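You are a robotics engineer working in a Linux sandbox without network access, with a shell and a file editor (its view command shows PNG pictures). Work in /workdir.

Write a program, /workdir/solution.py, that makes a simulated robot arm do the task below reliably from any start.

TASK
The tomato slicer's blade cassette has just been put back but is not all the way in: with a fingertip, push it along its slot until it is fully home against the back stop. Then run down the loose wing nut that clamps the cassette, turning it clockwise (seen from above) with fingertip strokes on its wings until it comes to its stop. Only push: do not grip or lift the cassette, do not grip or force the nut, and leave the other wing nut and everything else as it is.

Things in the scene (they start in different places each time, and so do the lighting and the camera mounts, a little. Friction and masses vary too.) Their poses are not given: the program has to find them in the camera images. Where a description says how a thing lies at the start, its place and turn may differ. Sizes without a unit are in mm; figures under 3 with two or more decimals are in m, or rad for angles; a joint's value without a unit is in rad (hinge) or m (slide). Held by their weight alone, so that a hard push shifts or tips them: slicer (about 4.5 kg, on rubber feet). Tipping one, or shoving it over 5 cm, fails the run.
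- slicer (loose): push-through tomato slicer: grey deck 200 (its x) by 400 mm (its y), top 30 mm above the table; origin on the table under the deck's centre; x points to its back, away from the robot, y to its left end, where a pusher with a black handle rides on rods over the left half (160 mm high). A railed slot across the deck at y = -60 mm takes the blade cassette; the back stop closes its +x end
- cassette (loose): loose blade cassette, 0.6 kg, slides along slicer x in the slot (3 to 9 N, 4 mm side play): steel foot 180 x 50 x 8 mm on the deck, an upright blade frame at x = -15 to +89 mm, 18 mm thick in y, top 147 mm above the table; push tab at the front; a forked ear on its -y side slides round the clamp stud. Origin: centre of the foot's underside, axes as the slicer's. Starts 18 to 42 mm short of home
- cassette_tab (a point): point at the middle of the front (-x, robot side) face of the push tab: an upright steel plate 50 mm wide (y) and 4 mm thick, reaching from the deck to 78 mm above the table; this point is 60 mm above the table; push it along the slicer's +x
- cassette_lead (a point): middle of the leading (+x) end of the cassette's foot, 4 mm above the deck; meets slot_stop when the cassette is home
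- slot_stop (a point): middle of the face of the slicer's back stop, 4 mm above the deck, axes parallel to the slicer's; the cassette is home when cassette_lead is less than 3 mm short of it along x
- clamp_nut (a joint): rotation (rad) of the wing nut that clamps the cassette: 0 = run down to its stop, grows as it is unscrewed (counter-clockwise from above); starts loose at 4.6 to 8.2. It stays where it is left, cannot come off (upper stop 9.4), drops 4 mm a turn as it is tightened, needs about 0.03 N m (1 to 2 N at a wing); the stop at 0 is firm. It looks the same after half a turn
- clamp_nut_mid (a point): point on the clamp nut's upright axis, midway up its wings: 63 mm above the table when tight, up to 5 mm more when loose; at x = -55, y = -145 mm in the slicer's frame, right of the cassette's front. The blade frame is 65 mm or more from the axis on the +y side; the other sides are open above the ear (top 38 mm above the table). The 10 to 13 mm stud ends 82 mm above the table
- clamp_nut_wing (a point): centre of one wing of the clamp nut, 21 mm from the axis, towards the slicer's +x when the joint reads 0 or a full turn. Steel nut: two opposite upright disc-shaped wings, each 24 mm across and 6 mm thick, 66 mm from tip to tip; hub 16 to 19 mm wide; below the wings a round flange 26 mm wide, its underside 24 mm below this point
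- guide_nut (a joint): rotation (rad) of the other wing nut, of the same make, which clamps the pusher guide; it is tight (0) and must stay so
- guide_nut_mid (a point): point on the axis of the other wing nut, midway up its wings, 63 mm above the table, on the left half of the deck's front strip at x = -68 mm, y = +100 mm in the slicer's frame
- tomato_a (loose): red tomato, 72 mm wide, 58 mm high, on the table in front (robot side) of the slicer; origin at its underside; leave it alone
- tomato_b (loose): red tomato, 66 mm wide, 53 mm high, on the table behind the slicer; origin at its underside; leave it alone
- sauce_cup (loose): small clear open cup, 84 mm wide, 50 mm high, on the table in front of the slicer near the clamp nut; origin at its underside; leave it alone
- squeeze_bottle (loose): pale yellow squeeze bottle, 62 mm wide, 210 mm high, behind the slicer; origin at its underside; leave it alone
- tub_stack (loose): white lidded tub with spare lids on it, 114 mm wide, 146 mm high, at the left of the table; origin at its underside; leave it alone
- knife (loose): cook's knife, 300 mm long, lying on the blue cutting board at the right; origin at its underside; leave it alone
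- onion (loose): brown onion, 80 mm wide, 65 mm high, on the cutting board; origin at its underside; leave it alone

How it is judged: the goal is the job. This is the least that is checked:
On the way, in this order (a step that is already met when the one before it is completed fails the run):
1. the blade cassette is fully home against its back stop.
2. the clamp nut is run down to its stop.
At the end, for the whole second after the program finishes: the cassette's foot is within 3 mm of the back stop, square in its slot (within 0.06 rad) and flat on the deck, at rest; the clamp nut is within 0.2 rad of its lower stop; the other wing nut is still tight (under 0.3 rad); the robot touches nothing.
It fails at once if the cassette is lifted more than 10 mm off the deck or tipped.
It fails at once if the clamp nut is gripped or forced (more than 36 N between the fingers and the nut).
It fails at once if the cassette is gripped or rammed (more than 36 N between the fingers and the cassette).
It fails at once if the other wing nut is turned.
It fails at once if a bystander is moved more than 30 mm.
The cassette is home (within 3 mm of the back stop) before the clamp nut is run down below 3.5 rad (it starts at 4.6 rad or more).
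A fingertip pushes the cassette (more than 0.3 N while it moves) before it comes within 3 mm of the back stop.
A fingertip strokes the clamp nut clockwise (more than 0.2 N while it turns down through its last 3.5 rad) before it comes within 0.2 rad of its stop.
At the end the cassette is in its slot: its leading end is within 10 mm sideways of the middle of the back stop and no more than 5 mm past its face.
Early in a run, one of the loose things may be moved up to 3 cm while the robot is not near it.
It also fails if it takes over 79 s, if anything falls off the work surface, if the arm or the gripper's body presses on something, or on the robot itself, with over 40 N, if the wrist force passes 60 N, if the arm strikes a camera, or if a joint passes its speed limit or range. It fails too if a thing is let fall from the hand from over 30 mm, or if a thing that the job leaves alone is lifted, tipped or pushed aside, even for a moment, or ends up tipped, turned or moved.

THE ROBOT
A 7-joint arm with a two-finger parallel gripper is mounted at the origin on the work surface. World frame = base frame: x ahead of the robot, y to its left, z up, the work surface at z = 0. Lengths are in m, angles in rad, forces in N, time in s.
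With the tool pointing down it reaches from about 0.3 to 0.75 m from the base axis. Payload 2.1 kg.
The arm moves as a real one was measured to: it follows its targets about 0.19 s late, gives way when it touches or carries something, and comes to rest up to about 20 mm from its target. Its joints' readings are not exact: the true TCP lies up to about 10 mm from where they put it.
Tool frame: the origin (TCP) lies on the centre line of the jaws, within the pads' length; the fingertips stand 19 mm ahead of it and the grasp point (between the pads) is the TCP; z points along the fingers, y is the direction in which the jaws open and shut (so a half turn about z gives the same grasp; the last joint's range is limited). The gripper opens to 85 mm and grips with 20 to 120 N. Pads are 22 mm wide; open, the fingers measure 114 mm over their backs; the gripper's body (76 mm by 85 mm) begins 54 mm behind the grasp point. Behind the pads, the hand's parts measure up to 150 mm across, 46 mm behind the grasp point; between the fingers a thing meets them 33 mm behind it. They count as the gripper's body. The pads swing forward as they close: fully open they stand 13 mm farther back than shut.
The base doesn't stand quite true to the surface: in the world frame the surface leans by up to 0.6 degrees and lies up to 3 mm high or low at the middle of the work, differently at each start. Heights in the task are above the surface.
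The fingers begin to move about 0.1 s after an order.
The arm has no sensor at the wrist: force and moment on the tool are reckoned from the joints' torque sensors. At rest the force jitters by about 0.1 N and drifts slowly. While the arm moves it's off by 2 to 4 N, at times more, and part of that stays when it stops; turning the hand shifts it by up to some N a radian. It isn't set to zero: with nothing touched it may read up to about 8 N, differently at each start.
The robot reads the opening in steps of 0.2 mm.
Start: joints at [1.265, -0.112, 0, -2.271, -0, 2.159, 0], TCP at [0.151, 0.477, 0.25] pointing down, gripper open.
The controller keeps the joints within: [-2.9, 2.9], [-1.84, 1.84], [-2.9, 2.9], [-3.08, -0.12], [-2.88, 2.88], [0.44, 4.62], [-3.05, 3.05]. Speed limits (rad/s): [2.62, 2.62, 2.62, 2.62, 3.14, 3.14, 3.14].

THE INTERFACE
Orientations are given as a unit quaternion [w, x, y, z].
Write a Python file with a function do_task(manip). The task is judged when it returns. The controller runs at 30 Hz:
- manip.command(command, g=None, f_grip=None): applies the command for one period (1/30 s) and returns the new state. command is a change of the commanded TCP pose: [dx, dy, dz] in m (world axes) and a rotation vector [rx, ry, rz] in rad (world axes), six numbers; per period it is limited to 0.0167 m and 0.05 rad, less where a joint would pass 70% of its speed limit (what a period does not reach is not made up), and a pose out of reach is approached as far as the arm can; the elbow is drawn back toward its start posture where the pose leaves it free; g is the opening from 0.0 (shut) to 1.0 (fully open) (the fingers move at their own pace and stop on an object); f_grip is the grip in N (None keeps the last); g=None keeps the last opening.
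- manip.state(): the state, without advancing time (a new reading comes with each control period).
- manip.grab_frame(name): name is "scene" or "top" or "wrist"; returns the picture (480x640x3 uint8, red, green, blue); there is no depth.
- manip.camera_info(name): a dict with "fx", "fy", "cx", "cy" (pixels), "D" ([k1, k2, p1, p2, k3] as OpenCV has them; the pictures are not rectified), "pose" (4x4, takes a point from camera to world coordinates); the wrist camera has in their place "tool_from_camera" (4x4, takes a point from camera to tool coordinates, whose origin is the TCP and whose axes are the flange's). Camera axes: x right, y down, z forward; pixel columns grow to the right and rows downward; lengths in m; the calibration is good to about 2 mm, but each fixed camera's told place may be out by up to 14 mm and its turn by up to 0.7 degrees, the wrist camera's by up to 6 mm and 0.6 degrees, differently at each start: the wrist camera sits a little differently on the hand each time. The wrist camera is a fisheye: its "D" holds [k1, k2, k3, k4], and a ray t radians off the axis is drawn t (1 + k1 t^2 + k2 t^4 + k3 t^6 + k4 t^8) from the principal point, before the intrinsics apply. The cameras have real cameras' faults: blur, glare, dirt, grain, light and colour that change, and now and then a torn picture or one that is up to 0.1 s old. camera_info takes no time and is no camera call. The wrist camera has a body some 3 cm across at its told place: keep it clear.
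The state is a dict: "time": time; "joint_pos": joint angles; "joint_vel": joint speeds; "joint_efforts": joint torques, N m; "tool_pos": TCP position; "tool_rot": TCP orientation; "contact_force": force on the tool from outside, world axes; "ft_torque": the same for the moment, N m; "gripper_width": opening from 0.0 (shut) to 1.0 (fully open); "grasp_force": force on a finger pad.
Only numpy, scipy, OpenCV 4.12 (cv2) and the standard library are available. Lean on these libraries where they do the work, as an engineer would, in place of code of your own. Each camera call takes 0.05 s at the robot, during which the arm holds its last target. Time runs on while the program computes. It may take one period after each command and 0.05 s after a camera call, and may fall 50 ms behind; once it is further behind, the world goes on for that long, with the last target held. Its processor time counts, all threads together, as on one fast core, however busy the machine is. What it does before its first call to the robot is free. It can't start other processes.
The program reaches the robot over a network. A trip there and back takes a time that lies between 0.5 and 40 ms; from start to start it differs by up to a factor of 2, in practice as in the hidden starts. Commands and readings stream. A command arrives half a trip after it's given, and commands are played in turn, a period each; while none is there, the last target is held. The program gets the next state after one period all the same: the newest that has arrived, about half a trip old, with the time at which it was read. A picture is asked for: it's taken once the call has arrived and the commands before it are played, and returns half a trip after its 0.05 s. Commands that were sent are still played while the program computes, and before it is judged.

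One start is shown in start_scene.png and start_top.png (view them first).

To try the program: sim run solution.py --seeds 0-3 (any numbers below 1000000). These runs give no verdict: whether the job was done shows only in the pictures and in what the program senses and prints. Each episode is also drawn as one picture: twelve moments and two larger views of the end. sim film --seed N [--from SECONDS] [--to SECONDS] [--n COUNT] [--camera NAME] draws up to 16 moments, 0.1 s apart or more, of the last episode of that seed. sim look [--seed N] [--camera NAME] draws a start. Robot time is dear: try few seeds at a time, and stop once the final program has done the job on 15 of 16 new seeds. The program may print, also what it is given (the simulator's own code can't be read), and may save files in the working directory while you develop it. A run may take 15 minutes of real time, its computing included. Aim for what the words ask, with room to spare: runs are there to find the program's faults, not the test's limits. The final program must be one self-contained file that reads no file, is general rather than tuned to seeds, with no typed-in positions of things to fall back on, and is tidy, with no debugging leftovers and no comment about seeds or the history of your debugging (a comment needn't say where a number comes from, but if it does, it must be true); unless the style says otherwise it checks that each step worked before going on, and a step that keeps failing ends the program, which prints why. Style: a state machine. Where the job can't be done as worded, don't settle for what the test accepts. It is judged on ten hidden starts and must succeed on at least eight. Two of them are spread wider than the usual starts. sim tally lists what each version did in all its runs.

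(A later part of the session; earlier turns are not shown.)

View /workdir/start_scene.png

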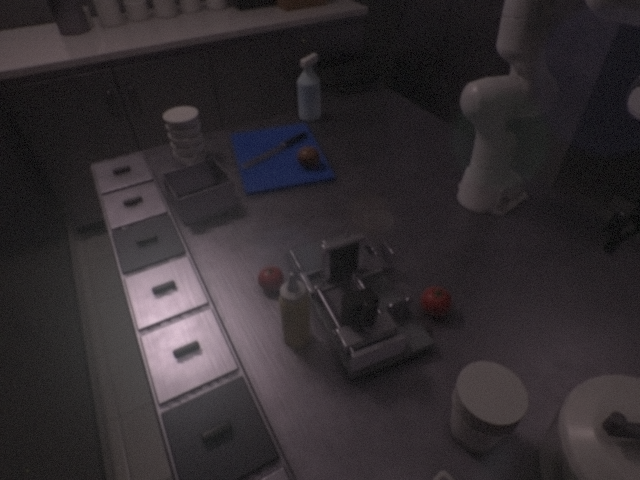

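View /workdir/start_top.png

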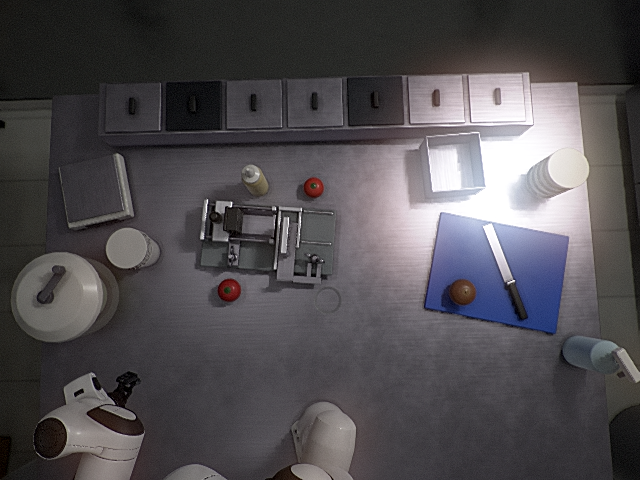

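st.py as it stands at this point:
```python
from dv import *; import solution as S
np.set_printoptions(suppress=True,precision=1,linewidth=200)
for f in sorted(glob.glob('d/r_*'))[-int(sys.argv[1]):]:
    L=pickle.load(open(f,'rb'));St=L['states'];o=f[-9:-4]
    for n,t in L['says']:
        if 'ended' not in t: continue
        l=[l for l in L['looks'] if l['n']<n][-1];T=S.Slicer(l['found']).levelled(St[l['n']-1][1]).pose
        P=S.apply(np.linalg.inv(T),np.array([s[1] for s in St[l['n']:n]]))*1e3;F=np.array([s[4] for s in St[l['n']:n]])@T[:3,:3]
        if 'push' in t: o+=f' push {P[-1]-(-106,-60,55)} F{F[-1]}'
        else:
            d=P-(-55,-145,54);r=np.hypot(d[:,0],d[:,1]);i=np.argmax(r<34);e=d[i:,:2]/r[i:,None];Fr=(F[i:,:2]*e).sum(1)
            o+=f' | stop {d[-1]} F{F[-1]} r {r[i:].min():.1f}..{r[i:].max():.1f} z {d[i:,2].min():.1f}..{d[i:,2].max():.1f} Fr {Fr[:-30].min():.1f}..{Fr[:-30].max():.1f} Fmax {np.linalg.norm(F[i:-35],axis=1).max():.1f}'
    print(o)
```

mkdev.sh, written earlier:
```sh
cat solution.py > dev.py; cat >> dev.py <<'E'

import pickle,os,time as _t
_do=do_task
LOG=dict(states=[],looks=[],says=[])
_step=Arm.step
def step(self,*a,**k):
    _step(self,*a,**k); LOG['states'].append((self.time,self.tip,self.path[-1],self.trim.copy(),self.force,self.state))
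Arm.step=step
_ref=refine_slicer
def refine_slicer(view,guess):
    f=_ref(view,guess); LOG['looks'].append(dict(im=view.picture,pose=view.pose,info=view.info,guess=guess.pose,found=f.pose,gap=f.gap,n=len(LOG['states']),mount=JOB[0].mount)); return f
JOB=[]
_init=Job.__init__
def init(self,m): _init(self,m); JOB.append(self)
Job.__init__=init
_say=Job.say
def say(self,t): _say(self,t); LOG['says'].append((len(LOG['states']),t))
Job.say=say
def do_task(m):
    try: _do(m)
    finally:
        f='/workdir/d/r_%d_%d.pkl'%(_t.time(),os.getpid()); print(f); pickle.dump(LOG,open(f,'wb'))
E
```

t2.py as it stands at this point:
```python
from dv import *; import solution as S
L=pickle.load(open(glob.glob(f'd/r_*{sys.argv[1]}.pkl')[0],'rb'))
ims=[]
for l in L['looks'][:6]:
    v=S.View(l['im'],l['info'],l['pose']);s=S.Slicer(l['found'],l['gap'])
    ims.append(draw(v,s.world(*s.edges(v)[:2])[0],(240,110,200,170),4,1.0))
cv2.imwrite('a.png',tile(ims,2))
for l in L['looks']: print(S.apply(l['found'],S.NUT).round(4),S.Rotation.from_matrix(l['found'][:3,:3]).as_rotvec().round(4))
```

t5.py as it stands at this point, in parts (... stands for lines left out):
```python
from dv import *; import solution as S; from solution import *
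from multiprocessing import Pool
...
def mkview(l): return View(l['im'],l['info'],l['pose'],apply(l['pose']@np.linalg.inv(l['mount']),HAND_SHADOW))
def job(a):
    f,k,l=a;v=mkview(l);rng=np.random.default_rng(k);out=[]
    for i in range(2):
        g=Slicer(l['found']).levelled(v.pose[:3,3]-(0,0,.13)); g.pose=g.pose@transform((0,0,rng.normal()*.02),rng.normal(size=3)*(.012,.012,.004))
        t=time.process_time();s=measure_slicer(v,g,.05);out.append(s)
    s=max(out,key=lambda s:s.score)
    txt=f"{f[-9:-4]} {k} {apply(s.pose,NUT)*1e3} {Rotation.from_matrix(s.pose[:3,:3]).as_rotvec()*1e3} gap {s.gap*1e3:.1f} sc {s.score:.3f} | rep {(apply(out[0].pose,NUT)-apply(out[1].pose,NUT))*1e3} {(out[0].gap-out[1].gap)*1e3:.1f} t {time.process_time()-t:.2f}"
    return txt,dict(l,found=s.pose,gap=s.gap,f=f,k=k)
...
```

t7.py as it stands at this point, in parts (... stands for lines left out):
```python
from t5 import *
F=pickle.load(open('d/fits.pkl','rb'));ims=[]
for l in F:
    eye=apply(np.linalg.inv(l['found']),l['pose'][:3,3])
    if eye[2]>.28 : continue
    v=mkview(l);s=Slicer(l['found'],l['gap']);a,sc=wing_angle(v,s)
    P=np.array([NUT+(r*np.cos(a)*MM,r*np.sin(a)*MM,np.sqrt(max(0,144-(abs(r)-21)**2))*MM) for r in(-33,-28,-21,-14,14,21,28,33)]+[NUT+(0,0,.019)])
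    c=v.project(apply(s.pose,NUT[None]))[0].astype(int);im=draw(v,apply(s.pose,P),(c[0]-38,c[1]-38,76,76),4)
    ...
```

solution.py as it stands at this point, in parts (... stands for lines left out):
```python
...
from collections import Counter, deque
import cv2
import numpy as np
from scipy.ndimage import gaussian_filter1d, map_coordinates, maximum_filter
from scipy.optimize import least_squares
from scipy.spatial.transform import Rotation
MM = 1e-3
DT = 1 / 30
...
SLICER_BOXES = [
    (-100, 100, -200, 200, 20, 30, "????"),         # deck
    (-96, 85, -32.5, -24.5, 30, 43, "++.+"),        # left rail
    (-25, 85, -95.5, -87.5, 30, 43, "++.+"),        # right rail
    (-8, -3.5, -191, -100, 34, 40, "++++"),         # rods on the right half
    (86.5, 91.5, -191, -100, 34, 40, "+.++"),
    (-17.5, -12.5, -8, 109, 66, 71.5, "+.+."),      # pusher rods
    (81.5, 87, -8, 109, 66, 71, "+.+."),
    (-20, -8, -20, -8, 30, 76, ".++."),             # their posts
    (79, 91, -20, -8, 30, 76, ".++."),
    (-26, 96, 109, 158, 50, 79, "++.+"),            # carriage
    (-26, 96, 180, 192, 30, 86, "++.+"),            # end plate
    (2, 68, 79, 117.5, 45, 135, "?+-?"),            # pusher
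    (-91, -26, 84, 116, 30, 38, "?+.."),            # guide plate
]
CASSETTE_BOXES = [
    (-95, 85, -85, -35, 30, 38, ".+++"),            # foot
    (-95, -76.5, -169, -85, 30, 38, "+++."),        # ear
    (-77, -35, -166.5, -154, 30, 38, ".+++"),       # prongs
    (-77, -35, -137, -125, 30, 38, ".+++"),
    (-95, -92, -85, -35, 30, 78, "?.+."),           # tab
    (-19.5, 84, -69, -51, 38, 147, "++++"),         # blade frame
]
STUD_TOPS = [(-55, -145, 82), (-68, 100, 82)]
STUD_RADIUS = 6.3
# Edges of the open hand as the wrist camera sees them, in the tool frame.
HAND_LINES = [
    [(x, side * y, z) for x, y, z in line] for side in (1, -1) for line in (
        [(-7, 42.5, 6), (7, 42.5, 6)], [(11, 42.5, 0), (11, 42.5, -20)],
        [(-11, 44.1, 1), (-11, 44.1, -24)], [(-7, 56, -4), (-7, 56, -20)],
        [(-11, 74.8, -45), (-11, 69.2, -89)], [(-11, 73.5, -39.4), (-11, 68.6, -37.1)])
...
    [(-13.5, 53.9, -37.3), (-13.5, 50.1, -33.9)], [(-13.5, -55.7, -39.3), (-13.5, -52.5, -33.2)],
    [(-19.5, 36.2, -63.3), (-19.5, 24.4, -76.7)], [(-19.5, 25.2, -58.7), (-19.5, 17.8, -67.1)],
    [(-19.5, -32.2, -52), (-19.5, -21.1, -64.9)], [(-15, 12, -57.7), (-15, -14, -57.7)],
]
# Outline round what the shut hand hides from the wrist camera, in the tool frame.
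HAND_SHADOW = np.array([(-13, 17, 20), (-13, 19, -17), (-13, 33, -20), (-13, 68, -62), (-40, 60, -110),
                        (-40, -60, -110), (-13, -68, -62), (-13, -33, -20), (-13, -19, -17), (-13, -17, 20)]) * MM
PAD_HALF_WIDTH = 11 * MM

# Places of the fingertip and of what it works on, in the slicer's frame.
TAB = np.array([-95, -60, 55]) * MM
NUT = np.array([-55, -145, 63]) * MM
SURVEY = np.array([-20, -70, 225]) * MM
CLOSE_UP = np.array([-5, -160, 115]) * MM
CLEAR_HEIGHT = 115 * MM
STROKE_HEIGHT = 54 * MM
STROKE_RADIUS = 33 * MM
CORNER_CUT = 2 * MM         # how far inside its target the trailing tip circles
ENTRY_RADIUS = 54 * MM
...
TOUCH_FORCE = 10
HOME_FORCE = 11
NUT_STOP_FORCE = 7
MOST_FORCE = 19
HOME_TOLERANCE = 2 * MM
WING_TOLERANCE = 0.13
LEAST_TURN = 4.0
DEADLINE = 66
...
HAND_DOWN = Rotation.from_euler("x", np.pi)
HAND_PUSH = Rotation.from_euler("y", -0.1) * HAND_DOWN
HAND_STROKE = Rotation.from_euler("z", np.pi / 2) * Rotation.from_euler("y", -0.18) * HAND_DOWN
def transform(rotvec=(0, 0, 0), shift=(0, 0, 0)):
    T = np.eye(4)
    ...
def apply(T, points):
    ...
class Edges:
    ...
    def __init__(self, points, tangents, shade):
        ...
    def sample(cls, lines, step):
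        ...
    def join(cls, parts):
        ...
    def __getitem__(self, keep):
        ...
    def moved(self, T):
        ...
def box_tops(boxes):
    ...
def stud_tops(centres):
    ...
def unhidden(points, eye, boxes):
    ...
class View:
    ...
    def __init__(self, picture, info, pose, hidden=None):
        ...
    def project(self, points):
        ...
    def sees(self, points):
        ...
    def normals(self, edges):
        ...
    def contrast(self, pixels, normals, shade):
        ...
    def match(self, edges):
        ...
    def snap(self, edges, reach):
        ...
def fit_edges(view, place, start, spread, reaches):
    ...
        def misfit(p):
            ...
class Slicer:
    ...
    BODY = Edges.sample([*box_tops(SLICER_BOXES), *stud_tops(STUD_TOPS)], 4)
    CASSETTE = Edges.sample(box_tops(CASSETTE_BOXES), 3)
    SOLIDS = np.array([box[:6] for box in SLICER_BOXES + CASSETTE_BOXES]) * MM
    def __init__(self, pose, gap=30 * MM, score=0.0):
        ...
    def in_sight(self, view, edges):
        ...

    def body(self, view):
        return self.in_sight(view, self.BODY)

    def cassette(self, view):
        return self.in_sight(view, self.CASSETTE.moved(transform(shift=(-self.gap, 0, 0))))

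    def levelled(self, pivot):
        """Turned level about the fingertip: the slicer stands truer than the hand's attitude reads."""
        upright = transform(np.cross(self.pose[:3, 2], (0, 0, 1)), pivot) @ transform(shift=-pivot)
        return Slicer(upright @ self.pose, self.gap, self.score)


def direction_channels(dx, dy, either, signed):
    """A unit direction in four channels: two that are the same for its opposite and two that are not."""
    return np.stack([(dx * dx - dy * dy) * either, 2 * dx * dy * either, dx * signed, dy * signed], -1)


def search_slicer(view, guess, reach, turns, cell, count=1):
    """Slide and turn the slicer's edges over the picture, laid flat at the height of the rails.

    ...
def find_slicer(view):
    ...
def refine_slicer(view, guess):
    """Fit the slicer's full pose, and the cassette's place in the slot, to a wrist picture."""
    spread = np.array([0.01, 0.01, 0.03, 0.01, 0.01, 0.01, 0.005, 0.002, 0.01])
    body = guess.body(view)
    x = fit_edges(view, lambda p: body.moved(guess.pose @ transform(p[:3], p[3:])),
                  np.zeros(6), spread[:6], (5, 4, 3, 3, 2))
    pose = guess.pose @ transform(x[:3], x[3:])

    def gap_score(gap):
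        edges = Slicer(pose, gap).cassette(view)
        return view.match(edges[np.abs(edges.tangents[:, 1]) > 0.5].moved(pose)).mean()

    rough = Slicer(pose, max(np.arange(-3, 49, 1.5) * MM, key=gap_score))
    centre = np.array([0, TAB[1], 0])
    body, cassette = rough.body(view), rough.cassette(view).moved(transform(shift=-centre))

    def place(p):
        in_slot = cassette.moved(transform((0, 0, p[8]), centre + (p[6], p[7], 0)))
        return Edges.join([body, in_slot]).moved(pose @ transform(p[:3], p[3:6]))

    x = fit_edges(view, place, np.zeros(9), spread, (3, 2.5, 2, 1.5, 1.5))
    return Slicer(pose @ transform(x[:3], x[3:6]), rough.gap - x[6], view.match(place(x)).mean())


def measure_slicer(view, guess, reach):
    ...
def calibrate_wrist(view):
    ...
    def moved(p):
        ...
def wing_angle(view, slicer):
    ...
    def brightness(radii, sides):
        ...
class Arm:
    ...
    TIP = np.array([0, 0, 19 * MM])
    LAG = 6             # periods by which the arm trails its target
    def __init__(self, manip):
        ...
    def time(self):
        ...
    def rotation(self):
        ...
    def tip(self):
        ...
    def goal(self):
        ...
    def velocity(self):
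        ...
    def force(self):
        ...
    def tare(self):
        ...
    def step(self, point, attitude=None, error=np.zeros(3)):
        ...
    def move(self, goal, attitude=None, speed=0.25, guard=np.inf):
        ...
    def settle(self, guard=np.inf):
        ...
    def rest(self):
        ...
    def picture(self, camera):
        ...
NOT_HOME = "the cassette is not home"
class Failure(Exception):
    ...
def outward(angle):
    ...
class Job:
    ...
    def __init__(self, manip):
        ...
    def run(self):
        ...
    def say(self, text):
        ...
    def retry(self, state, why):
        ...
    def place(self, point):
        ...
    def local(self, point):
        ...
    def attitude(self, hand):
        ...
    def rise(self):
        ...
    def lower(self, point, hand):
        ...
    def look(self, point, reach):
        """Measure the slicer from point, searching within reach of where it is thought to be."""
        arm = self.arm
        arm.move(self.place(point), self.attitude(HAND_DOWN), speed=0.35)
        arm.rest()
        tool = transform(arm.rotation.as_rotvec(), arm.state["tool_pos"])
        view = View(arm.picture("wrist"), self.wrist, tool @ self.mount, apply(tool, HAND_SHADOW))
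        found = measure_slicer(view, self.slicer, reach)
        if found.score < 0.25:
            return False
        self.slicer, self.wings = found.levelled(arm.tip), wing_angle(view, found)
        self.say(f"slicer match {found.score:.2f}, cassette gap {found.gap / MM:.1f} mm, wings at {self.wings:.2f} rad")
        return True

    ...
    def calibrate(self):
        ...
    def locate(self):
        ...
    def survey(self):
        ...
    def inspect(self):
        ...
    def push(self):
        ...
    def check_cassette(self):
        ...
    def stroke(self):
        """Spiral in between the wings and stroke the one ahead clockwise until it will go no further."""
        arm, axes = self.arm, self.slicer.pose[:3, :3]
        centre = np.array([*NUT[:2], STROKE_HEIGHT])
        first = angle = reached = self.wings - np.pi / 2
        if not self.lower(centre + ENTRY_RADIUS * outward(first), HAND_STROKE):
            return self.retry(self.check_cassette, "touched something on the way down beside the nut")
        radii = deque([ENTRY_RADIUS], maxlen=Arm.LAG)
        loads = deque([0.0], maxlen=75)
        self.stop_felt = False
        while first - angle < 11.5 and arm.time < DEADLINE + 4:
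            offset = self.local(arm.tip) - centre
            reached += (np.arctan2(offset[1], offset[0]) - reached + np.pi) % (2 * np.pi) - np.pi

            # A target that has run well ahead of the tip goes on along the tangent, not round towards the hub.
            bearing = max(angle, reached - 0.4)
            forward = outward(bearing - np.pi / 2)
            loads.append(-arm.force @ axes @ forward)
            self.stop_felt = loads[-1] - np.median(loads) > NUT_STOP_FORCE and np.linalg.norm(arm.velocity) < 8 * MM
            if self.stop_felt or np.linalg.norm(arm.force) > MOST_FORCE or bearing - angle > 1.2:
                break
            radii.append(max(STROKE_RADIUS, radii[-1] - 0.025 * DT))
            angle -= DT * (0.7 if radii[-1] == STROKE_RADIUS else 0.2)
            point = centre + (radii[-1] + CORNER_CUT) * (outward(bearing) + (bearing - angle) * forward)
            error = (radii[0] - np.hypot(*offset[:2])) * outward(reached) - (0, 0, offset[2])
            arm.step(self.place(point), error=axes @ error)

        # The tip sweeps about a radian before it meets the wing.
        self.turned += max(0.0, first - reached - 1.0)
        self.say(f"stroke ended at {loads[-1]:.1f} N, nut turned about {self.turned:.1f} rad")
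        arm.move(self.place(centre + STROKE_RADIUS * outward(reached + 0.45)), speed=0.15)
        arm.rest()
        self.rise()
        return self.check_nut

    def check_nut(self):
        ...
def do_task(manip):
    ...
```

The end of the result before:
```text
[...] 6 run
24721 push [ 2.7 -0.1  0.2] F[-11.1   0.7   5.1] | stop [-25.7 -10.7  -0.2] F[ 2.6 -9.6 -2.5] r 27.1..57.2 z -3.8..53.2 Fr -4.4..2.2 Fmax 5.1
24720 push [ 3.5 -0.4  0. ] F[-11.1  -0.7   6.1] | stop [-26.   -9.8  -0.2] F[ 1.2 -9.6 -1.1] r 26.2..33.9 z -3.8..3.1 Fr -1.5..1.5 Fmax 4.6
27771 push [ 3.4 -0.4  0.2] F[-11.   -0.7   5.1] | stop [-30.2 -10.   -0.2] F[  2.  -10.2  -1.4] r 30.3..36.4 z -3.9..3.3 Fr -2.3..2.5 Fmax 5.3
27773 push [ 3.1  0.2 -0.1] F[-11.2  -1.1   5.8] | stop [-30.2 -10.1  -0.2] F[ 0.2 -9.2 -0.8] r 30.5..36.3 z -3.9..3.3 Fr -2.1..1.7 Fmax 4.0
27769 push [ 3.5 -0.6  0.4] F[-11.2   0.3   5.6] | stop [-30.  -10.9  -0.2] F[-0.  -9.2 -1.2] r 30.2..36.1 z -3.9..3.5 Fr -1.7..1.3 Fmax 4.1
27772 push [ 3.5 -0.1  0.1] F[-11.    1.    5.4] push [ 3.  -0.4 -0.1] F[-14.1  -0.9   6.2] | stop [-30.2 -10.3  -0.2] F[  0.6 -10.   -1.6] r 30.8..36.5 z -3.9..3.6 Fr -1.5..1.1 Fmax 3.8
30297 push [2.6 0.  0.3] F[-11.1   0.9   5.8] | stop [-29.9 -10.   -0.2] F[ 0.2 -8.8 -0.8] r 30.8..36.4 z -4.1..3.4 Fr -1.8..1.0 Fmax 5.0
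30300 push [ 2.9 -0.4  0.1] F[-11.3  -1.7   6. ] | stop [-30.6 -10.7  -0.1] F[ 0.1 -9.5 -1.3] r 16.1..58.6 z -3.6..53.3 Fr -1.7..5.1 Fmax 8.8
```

```bash
cd /workdir; cat > t2.py <<'E'
from t5 import *
L=pickle.load(open(glob.glob(f'd/r_*{sys.argv[1]}.pkl')[0],'rb'))
ims=[]
for k in map(int,sys.argv[2:]):
    l=L['looks'][k];v=mkview(l);s=Slicer(l['found'],l['gap'])
    ims.append(draw(v,Edges.join([s.body(v),s.cassette(v)]).moved(s.pose).points,(250,130,290,180),5,1.0))
cv2.imwrite('a.png',tile(ims,1))
for l in L['looks']: print(apply(l['found'],NUT)*1e3,Rotation.from_matrix(l['found'][:3,:3]).as_rotvec()*1e3,l['gap'])
E
python3 t2.py 27772 2 3; sh mkdev.sh; sed -i 's|reached = self.wings - np.pi / 2|reached = self.wings + np.pi / 2|' dev.py; sim run dev.py --seeds 5; python3 st.py 1
```

View /workdir/a.png

```text
[ 512.6 -134.7   65.5] [ -13.1  -12.9 -228.1] 0.027093677057109897
[ 508.3 -131.3   63.3] [ -22.9   -6.4 -222.8] 0.027844881916429674
[ 509.1 -130.7   62.4] [ -18.5   -4.9 -223.3] 0.00394286302957658
[ 509.  -130.8   62.9] [ -19.4   -3.1 -223.6] 0.00010525345298875049
[ 508.8 -131.1   63. ] [ -20.8   -8.4 -224.2] 4.603712216339536e-05
seed 5: ran (44.26 s, 2.36 s of it while the program computed)
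  peaks (forces smoothed over 0.04 s; joint_speed as a share of its limit): {'wrist_N': 11.73, 'joint_speed': 0.48}
  printed:
      4.2 s: slicer match 0.53, cassette gap 34.8 mm, wings at 1.36 rad
      6.4 s: slicer match 0.52, cassette gap 36.5 mm, wings at 1.36 rad
     13.8 s: push ended at 11.0 N, -3.4 mm before where home was expected
     18.0 s: slicer match 0.52, cassette gap 0.8 mm, wings at 1.36 rad
     37.4 s: stroke ended at 9.8 N, nut turned about 7.6 rad
     42.3 s: slicer match 0.54, cassette gap 0.5 mm, wings at 0.00 rad
     42.3 s: done: the cassette is home and the nut is at its stop
    /workdir/d/r_1799218449_3099.pkl
seed 5 drawn, picture: /workdir/pics/film_37_5.png
1 run
_3099 push [ 3.4 -0.4  0.2] F[-11.   -0.7   5.1] | stop [26.  18.1  0.3] F[-4.9  9.   0.9] r 1.5..57.9 z -3.8..53.0 Fr -2.5..3.4 Fmax 4.7
```

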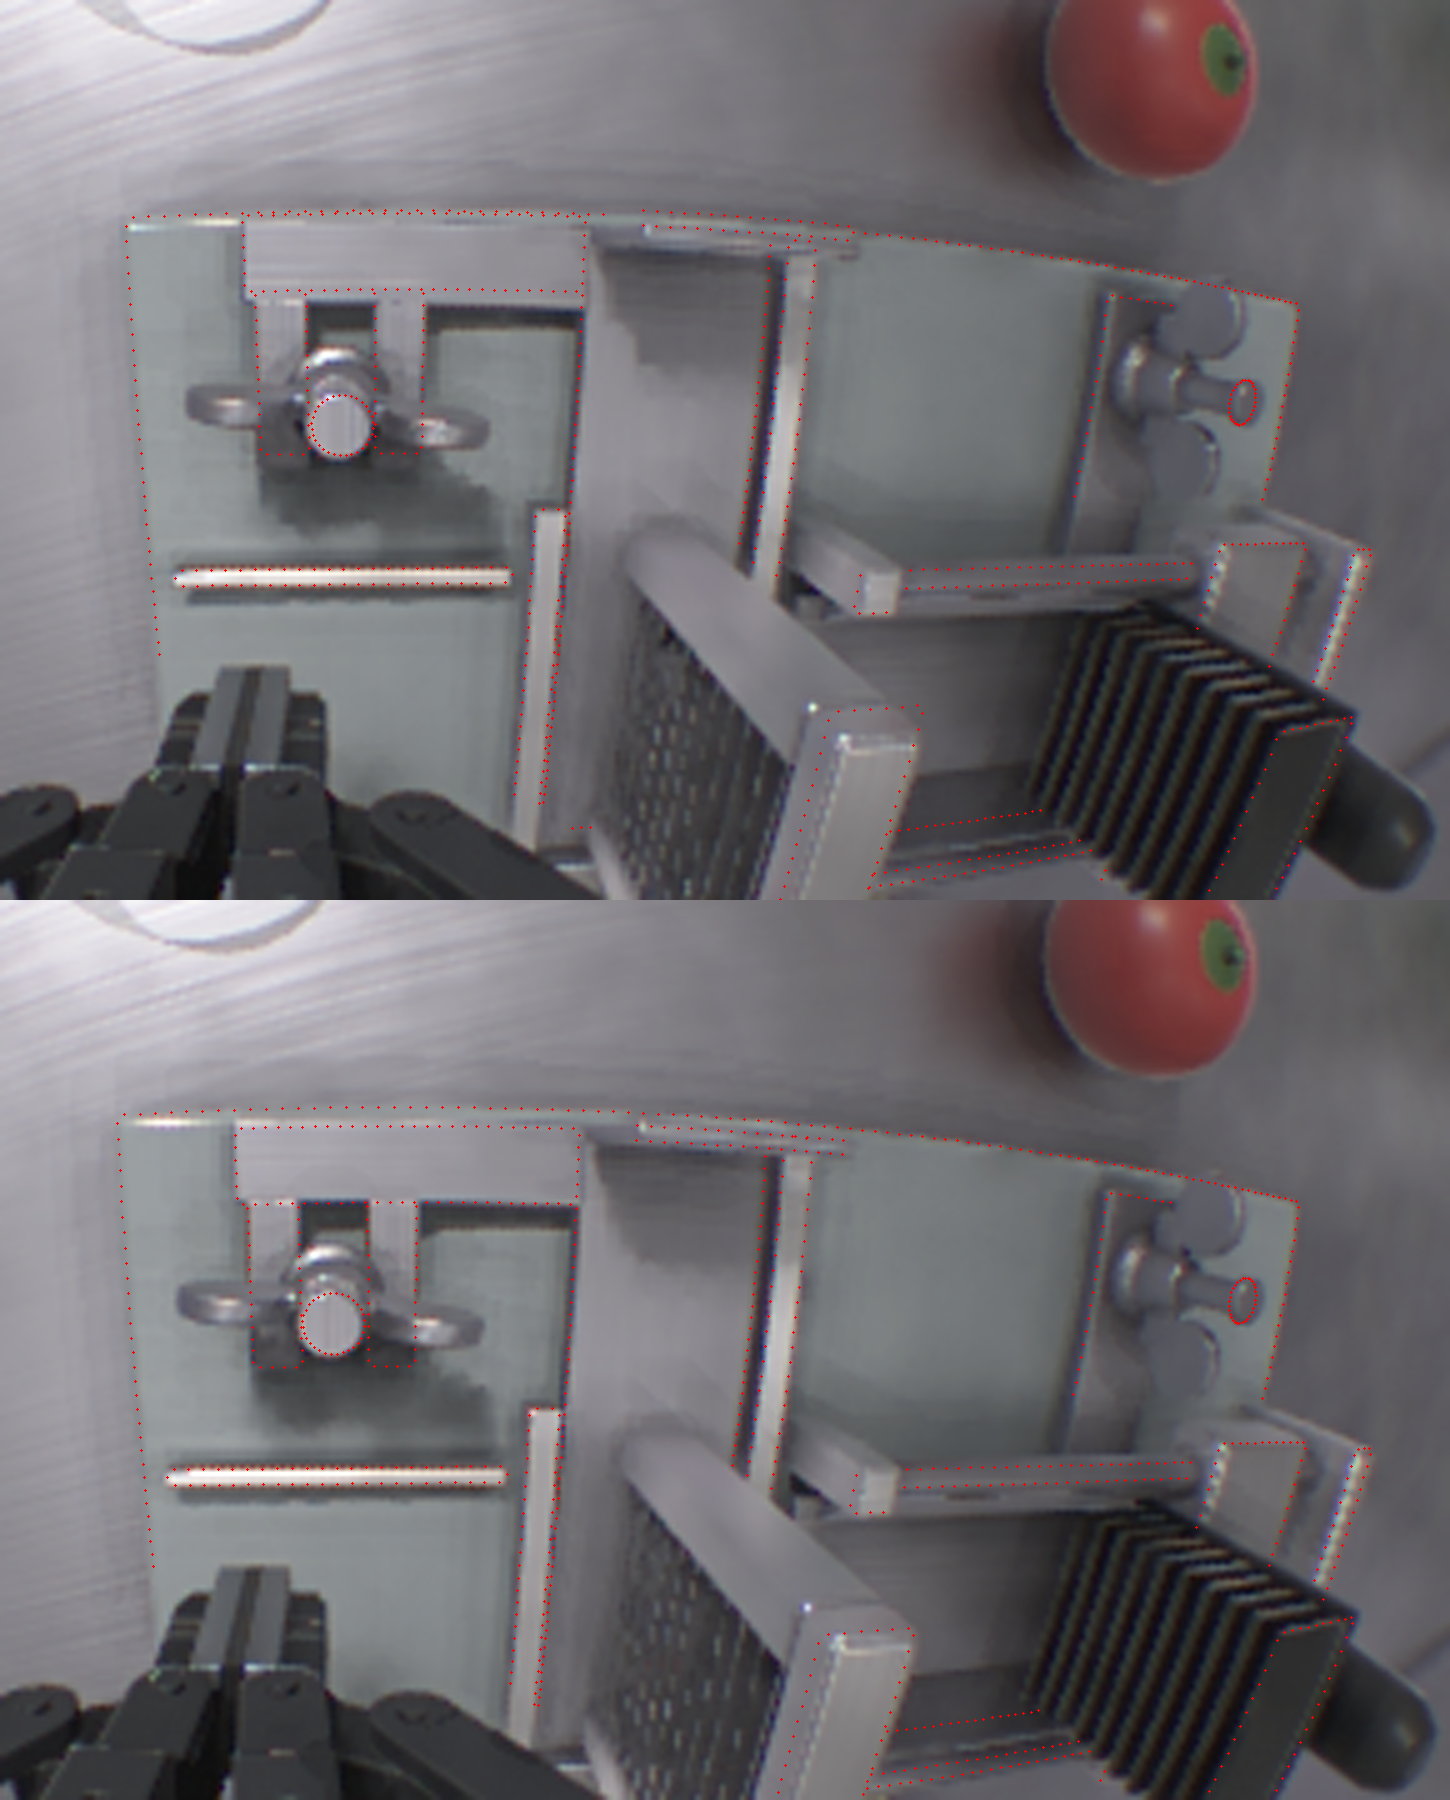

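```bash
cd /workdir; python3 - <<'E'
s=open('solution.py').read()
s=s.replace('30, 38, "+++."),        # ear','30, 38, ".++."),        # ear').replace('78, "?.+."','78, "..+."')
s=s.replace('np.arange(-3, 49, 1.5) * MM','np.arange(-3, 49) * MM')
s=s.replace('''PAD_HALF_WIDTH = 11 * MM
''','''PAD_HALF_WIDTH = 11 * MM
# The fingertip meets things this far from where the close view puts them, in the slicer's frame.
TOUCH_OFFSET = np.array([2.5, 2.5, 0]) * MM
''')
s=s.replace('''        self.slicer, self.wings = found.levelled(arm.tip), wing_angle(view, found)
''','''        self.wings = wing_angle(view, found)
        self.slicer = found.for_touch(arm.tip)
''')
i=s.index('    def levelled');j=s.index('\n\ndef direction_channels')
s=s[:i]+'''    def for_touch(self, tip):
        """As the fingertip will find it: turned level about the tip, since the hand's attitude reads a little off."""
        upright = transform(np.cross(self.pose[:3, 2], (0, 0, 1)), tip) @ transform(shift=-tip)
        return Slicer(upright @ self.pose @ transform(shift=TOUCH_OFFSET), self.gap, self.score)
'''+s[j:]
open('solution.py','w').write(s)
E
sed -i 's/levelled/for_touch/' t5.py st.py; sed -i 's/return txt,dict(l,/txt+=f" old {l["gap"]*1e3:.1f} d {(apply(s.pose,NUT)-apply(l["found"],NUT))*1e3} w {wing_angle(v,s):.2f}"\n    return txt,dict(l,/' t5.py; OMP_NUM_THREADS=1 OPENBLAS_NUM_THREADS=1 python3 t5.py | sed 's/\] *\[[^]]*\] gap/] gap/'
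```

```text
_5970 0 [498.3  -7.4  63.7] gap 22.0 sc 0.491 | rep [ 0.  0. -0.] 0.0 t 0.50 old 26.6 d [-1.9  0.9 -0.6] w 0.26
_5970 1 [493.2  -2.9  63.2] gap 22.6 sc 0.474 | rep [-0. -0.  0.] -0.0 t 0.48 old 26.6 d [-1.2  0.4  1.8] w 0.26
_5970 2 [493.4  -2.4  63.3] gap -0.2 sc 0.461 | rep [ 0. -0.  0.] 0.0 t 0.47 old 5.0 d [-1.4  0.2  1.6] w 0.26
_5970 3 [493.7  -2.2  63.5] gap -0.3 sc 0.459 | rep [ 0.  0. -0.] 0.0 t 0.47 old 5.2 d [-1.  -0.1  1.2] w 0.26
_5970 4 [493.7  -2.2  63.6] gap -0.2 sc 0.466 | rep [ 0.  0. -0.] 0.0 t 0.47 old 5.1 d [-0.9 -0.2  1.1] w 0.26
_7560 0 [526.1  81.9  62.9] gap 33.8 sc 0.521 | rep [0. 0. 0.] 0.0 t 0.48 old 29.3 d [4.1 0.1 0.8] w 0.29
_7560 1 [519.9  82.8  61.3] gap 35.0 sc 0.508 | rep [-0. -0.  0.] -0.0 t 0.50 old 28.9 d [ 5.   0.7 -0.6] w 0.29
_7560 2 [520.3  83.2  60.9] gap 0.6 sc 0.495 | rep [-0. -0.  0.] -0.0 t 0.51 old -4.2 d [ 2.1 10.7 -1.8] w 0.29
_7560 3 [519.9  82.9  61. ] gap 0.5 sc 0.470 | rep [ 0.  0. -0.] 0.0 t 0.49 old 0.4 d [ 0.  -0.2 -0.2] w -1.54
_7560 4 [522.4  76.7  58.5] gap 1.6 sc 0.439 | rep [ 0.  0. -0.] -0.0 t 0.51 old 0.5 d [-0.  -0.2  0.3] w -1.54
_7560 5 [524.5  76.   58.8] gap 1.6 sc 0.464 | rep [-0.  0. -0.] -0.0 t 0.53 old 1.0 d [-0.  -0.4 -0.3] w -1.54
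_9351 0 [520.  -67.4  60. ] gap 39.7 sc 0.525 | rep [ 0. -0. -0.] 0.0 t 0.51 old 40.0 d [-0.4 -0.2 -0.4] w 0.97
_9351 1 [517.  -66.6  58.9] gap 40.0 sc 0.529 | rep [-0. -0.  0.] 0.0 t 0.51 old 40.3 d [-0.2 -0.3 -0.4] w 0.97
_9351 2 [515.5 -65.1  58.5] gap 40.2 sc 0.510 | rep [-0. -0.  0.] -0.0 t 0.49 old 40.4 d [-0.4 -0.4 -0.8] w 0.97
_9357 0 [550.1 -74.   61.7] gap 34.8 sc 0.544 | rep [ 0. -0. -0.] -0.0 t 0.50 old 35.6 d [-0.8  0.2  0.7] w 1.36
_9357 1 [547.6 -72.8  59.8] gap 36.2 sc 0.569 | rep [ 0. -0. -0.] 0.0 t 0.50 old 34.8 d [-0.3 -0.3  0. ] w 1.36
_9357 2 [546.2 -70.9  59.9] gap 36.4 sc 0.536 | rep [0. 0. 0.] -0.1 t 0.48 old 34.5 d [-0.  -0.3 -0.5] w 1.36
_9350 0 [ 551.4 -137.7   62.1] gap 27.4 sc 0.504 | rep [-0.  0. -0.] -0.0 t 0.51 old 27.6 d [-0.6  0.1  0.5] w -0.71
_9350 1 [ 549.1 -136.    60.2] gap 27.7 sc 0.561 | rep [-0.  0.  0.] -0.0 t 0.48 old 28.7 d [-0.9  0.1 -0.4] w -0.71
_9350 2 [ 548.1 -133.8   59.9] gap 28.2 sc 0.559 | rep [ 0.  0. -0.] -0.0 t 0.47 old 29.5 d [-0.6 -0.1  0. ] w -0.71
_9352 0 [ 512.4 -134.9   65.1] gap 26.5 sc 0.524 | rep [ 0. -0. -0.] 0.0 t 0.47 old 28.8 d [-0.8  0.4 -0.1] w 1.44
_9352 1 [ 509.6 -133.5   62.3] gap 28.3 sc 0.460 | rep [ 0. -0.  0.] 0.0 t 0.48 old 27.4 d [ 0.2 -0.3 -0.7] w 1.44
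_9352 2 [ 508.4 -131.2   63.2] gap 27.8 sc 0.451 | rep [-0.  0.  0.] -0.0 t 0.47 old 27.7 d [-0.  -0.7 -0.7] w 1.44
12278 0 [484.1 -35.3  65. ] gap 17.4 sc 0.535 | rep [ 0.  0. -0.] 0.0 t 0.48 old 19.0 d [-1.   0.2  1.4] w 0.73
12278 1 [481.5 -34.4  62.9] gap 17.4 sc 0.482 | rep [ 0.  0. -0.] 0.0 t 0.48 old 16.5 d [-0.4  0.  -1.2] w 0.73
12278 2 [479.6 -32.5  63.7] gap 18.2 sc 0.486 | rep [-0. -0.  0.] -0.0 t 0.48 old 16.6 d [-0.3  0.1 -1. ] w 0.76
12281 0 [514.1 -51.4  62.7] gap 29.5 sc 0.535 | rep [ 0. -0.  0.] -0.0 t 0.52 old 30.1 d [-0.5 -0.1 -0.2] w 0.47
12281 1 [509.9 -50.2  61. ] gap 29.4 sc 0.531 | rep [ 0. -0.  0.] 0.0 t 0.47 old 29.7 d [-0.1 -0.3 -0.5] w 0.47
12281 2 [508.1 -48.2  61.4] gap 29.5 sc 0.510 | rep [ 0. -0. -0.] 0.0 t 0.45 old 29.6 d [-0.2 -0.1 -0.7] w 0.47
12284 0 [541.3  17.6  62.1] gap 20.1 sc 0.548 | rep [ 0. -0. -0.] 0.0 t 0.48 old 22.0 d [-0.7 -0.   0.8] w -1.28
12284 1 [539.   18.3  61.5] gap 20.8 sc 0.523 | rep [-0. -0. -0.] -0.0 t 0.49 old 19.1 d [ 0.1 -0.4 -0.6] w -1.31
12284 2 [537.3  19.7  61.3] gap 21.3 sc 0.510 | rep [-0. -0. -0.] -0.0 t 0.48 old 19.2 d [ 0.9 -0.3 -0.8] w -1.31
12288 0 [ 526.3 -101.    63.9] gap 24.1 sc 0.535 | rep [-0. -0.  0.] -0.0 t 0.53 old 25.6 d [-0.4  0.1  0.7] w 1.54
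12288 1 [ 523.6 -100.2   61.6] gap 24.9 sc 0.576 | rep [-0.  0. -0.] -0.0 t 0.47 old 23.2 d [ 0.2 -0.3  0.6] w 1.54
12288 2 [522.1 -98.5  62. ] gap 24.8 sc 0.576 | rep [ 0. -0.  0.] 0.0 t 0.46 old 23.4 d [ 1.  -0.2  0.1] w 1.54
15102 0 [ 541.2 -135.8   64.7] gap 29.2 sc 0.562 | rep [-0. -0. -0.] 0.0 t 0.49 old 27.2 d [-0.5 -0.  -0. ] w -0.16
15102 1 [ 538.4 -134.8   61.1] gap 30.4 sc 0.539 | rep [-0.  0.  0.] -0.0 t 0.49 old 25.2 d [ 4.3 -2.1 -0.1] w -0.16
15102 2 [ 537.6 -131.7   61.8] gap 29.7 sc 0.498 | rep [-0.  0. -0.] -0.0 t 0.50 old 24.5 d [ 5.  -1.7 -0.3] w -0.16
15209 0 [484.8  -5.7  58.4] gap 37.3 sc 0.492 | rep [ 0. -0. -0.] -0.0 t 0.51 old 38.3 d [-0.5  0.5  0.3] w -1.41
15209 1 [481.9  -5.3  57. ] gap 38.6 sc 0.495 | rep [-0.  0.  0.] 0.0 t 0.49 old 37.1 d [-0.  -0.5 -0.9] w -1.41
15209 2 [480.4  -3.6  57.7] gap 38.8 sc 0.485 | rep [-0. -0. -0.] -0.0 t 0.47 old 37.1 d [ 0.1 -0.3 -0.7] w -1.41
15311 0 [502.   73.5  62.7] gap 33.1 sc 0.558 | rep [-0. -0.  0.] -0.0 t 0.50 old 31.8 d [ 3.  -0.8 -0.4] w 1.54
15311 1 [498.9  74.8  60.9] gap 33.7 sc 0.523 | rep [-0. -0.  0.] -0.0 t 0.50 old 30.0 d [ 4.1 -0.9 -1.2] w 1.52
15311 2 [497.   77.   61.9] gap 34.0 sc 0.475 | rep [ 1.7  0.2 -5.3] 1.6 t 0.49 old 31.4 d [ 2.3 -0.5  4.5] w 1.54
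15314 0 [501.5  14.8  63.4] gap 39.6 sc 0.544 | rep [ 0. -0. -0.] -0.0 t 0.51 old 36.9 d [ 1.9 -0.8  2.1] w -1.54
15314 1 [498.4  15.4  61.1] gap 40.4 sc 0.601 | rep [ 0. -0. -0.] 0.0 t 0.49 old 42.1 d [-0.2 -0.2  1. ] w -1.54
15314 2 [496.9  17.1  62.3] gap 40.2 sc 0.582 | rep [ 0.  0. -0.] 0.0 t 0.48 old 41.7 d [-0.5 -0.3  0.8] w -1.54
24721 0 [ 551.3 -137.6   62.3] gap 27.5 sc 0.509 | rep [ 0. -0.  0.] 0.0 t 0.51 old 27.5 d [-0.   0.1  0.1] w -0.68
24721 1 [ 547.8 -134.    60.2] gap 28.0 sc 0.558 | rep [ 0.  0. -0.] 0.0 t 0.47 old 28.4 d [-0.   0.   0.2] w -0.71
24721 2 [ 547.9 -133.8   60.1] gap 6.6 sc 0.512 | rep [ 0.  0. -0.] 0.0 t 0.48 old 0.2 d [ 0.   0.  -0.2] w -0.71
24721 3 [ 548.1 -133.7   59.9] gap 7.3 sc 0.518 | rep [0. 0. 0.] -0.0 t 0.47 old 0.4 d [ 0.1 -0.  -0.1] w 0.00
24720 0 [526.4  81.7  62.9] gap 33.8 sc 0.515 | rep [-0. -0. -0.] -0.0 t 0.48 old 33.3 d [ 0.  -0.   0.1] w 0.29
24720 1 [520.   82.6  61.2] gap 35.0 sc 0.507 | rep [-0.  0.  0.] 0.0 t 0.48 old 34.5 d [-0.   0.1 -0.2] w 0.29
24720 2 [520.4  83.   60.5] gap 0.5 sc 0.482 | rep [ 0. -0.  0.] -0.0 t 0.48 old 0.6 d [ 0.   0.  -0.1] w 0.29
24720 3 [520.1  82.9  60. ] gap 0.5 sc 0.483 | rep [ 0.  0. -0.] -0.0 t 0.48 old 0.6 d [-0.  0. -0.] w 0.00
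27771 0 [550.1 -73.9  61.5] gap 34.9 sc 0.541 | rep [-0.  0.  0.] -0.0 t 0.49 old 34.8 d [-0.   0.   0.1] w 1.36
27771 1 [546.2 -71.   59.9] gap 36.8 sc 0.534 | rep [-0.  0. -0.] -0.0 t 0.47 old 36.5 d [-0.  0. -0.] w 1.36
27771 2 [546.4 -70.8  59.6] gap 0.7 sc 0.528 | rep [-0. -0. -0.] -0.0 t 0.47 old 0.8 d [ 0. -0.  0.] w 1.36
27771 3 [546.7 -70.7  59.6] gap 0.9 sc 0.534 | rep [-0. -0.  0.] 0.0 t 0.48 old 0.6 d [ 0. -0.  0.] w 0.00
27773 0 [484.4 -35.4  64.6] gap 17.2 sc 0.540 | rep [-0.  0.  0.] -0.0 t 0.49 old 17.6 d [-0.  0. -0.] w 0.76
27773 1 [479.5 -32.4  63.7] gap 17.6 sc 0.474 | rep [ 0.  0. -0.] 0.0 t 0.48 old 18.9 d [-0.   0.1 -0.4] w 0.76
27773 2 [480.  -32.2  63.5] gap -0.4 sc 0.445 | rep [-0. -0. -0.] -0.0 t 0.49 old 0.2 d [ 0.2  0.1 -0.6] w 0.76
27773 3 [479.8 -32.4  62.8] gap -0.7 sc 0.452 | rep [ 0. -0.  0.] 0.0 t 0.49 old -0.0 d [ 0.1  0.1 -0.5] w 0.00
27769 0 [519.7 -67.4  60.1] gap 39.6 sc 0.522 | rep [ 0. -0. -0.] -0.0 t 0.52 old 39.8 d [ 0.  -0.  -0.2] w 0.97
27769 1 [515.3 -65.1  58.8] gap 40.0 sc 0.505 | rep [ 0. -0. -0.] 0.0 t 0.49 old 40.0 d [ 0.1 -0.  -0.4] w 0.97
27769 2 [515.7 -64.8  58.3] gap 0.6 sc 0.479 | rep [ 0. -0.  0.] -0.0 t 0.48 old 0.6 d [ 0.1 -0.  -0.3] w 0.97
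27769 3 [515.8 -65.1  57.7] gap 0.5 sc 0.484 | rep [-0.  0.  0.] -0.0 t 0.50 old 0.5 d [ 0.2 -0.  -0.5] w 0.03
27772 0 [ 512.6 -134.7   65.4] gap 26.3 sc 0.518 | rep [-0.  0.  0.] -0.0 t 0.49 old 27.1 d [ 0.   0.  -0.1] w 1.44
27772 1 [ 508.4 -131.3   63.2] gap 27.9 sc 0.446 | rep [-0.  0. -0.] 0.0 t 0.48 old 27.8 d [ 0.   0.  -0.2] w 1.44
27772 2 [ 508.9 -130.7   62.5] gap -0.1 sc 0.418 | rep [ 0. -0. -0.] 0.0 t 0.47 old 3.9 d [-0.2  0.   0.2] w 1.44
27772 3 [ 509.  -130.8   62.9] gap 0.1 sc 0.413 | rep [-0. -0.  0.] -0.0 t 0.48 old 0.1 d [0. 0. 0.] w 1.44
27772 4 [ 508.9 -131.1   62.9] gap -0.1 sc 0.431 | rep [ 0.  0. -0.] -0.0 t 0.48 old 0.0 d [ 0.1  0.  -0.1] w 0.00
30297 0 [514.2 -51.6  61.9] gap 29.1 sc 0.536 | rep [-0. -0.  0.] -0.0 t 0.49 old 29.8 d [ 0.  0. -0.] w 0.47
30297 1 [507.9 -48.3  61.5] gap 29.6 sc 0.502 | rep [ 0. -0.  0.] -0.0 t 0.46 old 29.5 d [ 0.  -0.  -0.3] w 0.47
30297 2 [508.3 -47.9  61.5] gap 0.5 sc 0.490 | rep [-0.  0.  0.] 0.0 t 0.45 old 0.5 d [ 0.1 -0.  -0.3] w 0.47
30297 3 [508.7 -48.4  61.5] gap 0.4 sc 0.492 | rep [-0.  0. -0.] -0.0 t 0.45 old 0.5 d [ 0.2 -0.1 -0.4] w 0.03
30300 0 [541.3  17.8  62.3] gap 20.3 sc 0.548 | rep [ 0. -0. -0.] 0.0 t 0.48 old 20.7 d [ 0. -0. -0.] w -1.31
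30300 1 [537.1  19.7  62. ] gap 21.2 sc 0.517 | rep [-0. -0.  0.] -0.0 t 0.46 old 21.3 d [-0.   0.   0.1] w -1.31
30300 2 [537.5  20.   61.4] gap 0.1 sc 0.462 | rep [-0.  0.  0.] -0.0 t 0.47 old 0.2 d [ 0.   0.  -0.2] w -1.31
30300 3 [537.5  19.9  61.3] gap 0.3 sc 0.473 | rep [-0. -0. -0.] 0.0 t 0.46 old 0.3 d [-0.  -0.   0.1] w 0.00
_3099 0 [550.1 -73.9  61.5] gap 34.9 sc 0.541 | rep [-0.  0.  0.] -0.0 t 0.47 old 34.8 d [-0.   0.   0.1] w 1.36
_3099 1 [546.2 -71.   59.9] gap 36.8 sc 0.534 | rep [-0.  0. -0.] -0.0 t 0.45 old 36.5 d [-0.  0. -0.] w 1.36
_3099 2 [546.4 -70.8  59.6] gap 0.7 sc 0.528 | rep [-0. -0. -0.] -0.0 t 0.46 old 0.8 d [ 0. -0.  0.] w 1.36
_3099 3 [546.6 -70.4  59.3] gap 0.9 sc 0.539 | rep [ 0. -0. -0.] -0.0 t 0.46 old 0.5 d [ 0.  -0.  -0.1] w 0.00
```

```bash
cd /workdir; cat > t8.py <<'E'
from t5 import *
F=pickle.load(open('d/fits.pkl','rb'))
lines={'earF':((-95,-85,38),(-95,-169,38),1),'earB1':((-76.5,-125,38),(-76.5,-85,38),1),'earB2':((-76.5,-154,38),(-76.5,-137,38),1),'p1':((-35,-166.5,38),(-35,-154,38),1),'p2':((-35,-137,38),(-35,-125,38),1),
'tabF':((-95,-35,78),(-95,-85,78),1),'tabB':((-92,-85,78),(-92,-35,78),1),'frF':((-19.5,-51,147),(-19.5,-69,147),1),'lead':((85,-85,38),(85,-35,38),1)}
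out=[]
for l in F:
    eye=apply(np.linalg.inv(l['found']),l['pose'][:3,3])
    if eye[2]>.28: continue
    v=mkview(l);g0=l['gap'] if l['gap']>.012 else 0.0003
    gs=np.arange(-3,49,.5)*MM;C={}
    for n,ln in lines.items():
        e=Edges.sample([ln],2);C[n]=np.array([v.match(Slicer(l['found'],g).in_sight(v,e.moved(transform(shift=(-g,0,0)))).moved(l['found'])).sum() if n!='lead' else 0 for g in gs])
    out.append((l['f'][-9:-4],l['k'],g0,C))
pickle.dump(out,open('d/gs.pkl','wb'))
names=list(lines)[:-1];ims=[]
for f,k,g0,C in out:
    if g0<.01:
        im=np.array([C[n][:50]/np.linalg.norm(np.subtract(*lines[n][:2]))*2 for n in names]);im=cv2.resize((np.clip(im*.5+.5,0,1)*255).astype('u1'),None,fx=6,fy=20,interpolation=0);im[:,39]=0;im[-2:]=255;cv2.putText(im,f'{f} {k}',(150,20),0,.6,255);ims.append(im)
cv2.imwrite('a.png',tile(ims,5))
for sel in (names,[n for n in names if n not in('earF','tabF')],[n for n in names if n not in('earF',)],[n for n in names if n not in('tabF',)]):
    r=[]
    for f,k,g0,C in out:
        s=sum(C[n] for n in sel);near=abs(gs-g0)<.0022;r.append(s[near].max()-s[~near].max())
    print(sel,np.sort(r)[:8],np.median(r))
E
python3 t8.py; cp a.png a0.png; python3 t2.py 24721 2 >/dev/null
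```

View /workdir/a0.png

View /workdir/a.png

```text
['earF', 'earB1', 'earB2', 'p1', 'p2', 'tabF', 'tabB', 'frF'] [-2.2  8.7 12.8 22.5 23.6 23.9 26.1 26.1] 45.06962574037571
['earB1', 'earB2', 'p1', 'p2', 'tabB', 'frF'] [ 1.8  2.7 12.8 14.4 14.5 15.6 15.6 16.1] 25.119313354720333
['earB1', 'earB2', 'p1', 'p2', 'tabF', 'tabB', 'frF'] [ 6.  12.4 15.  15.5 18.9 19.5 19.6 20. ] 33.440573665846784
['earF', 'earB1', 'earB2', 'p1', 'p2', 'tabB', 'frF'] [11.1 16.4 23.3 24.4 24.9 25.  25.4 25.5] 37.68924033539345
```

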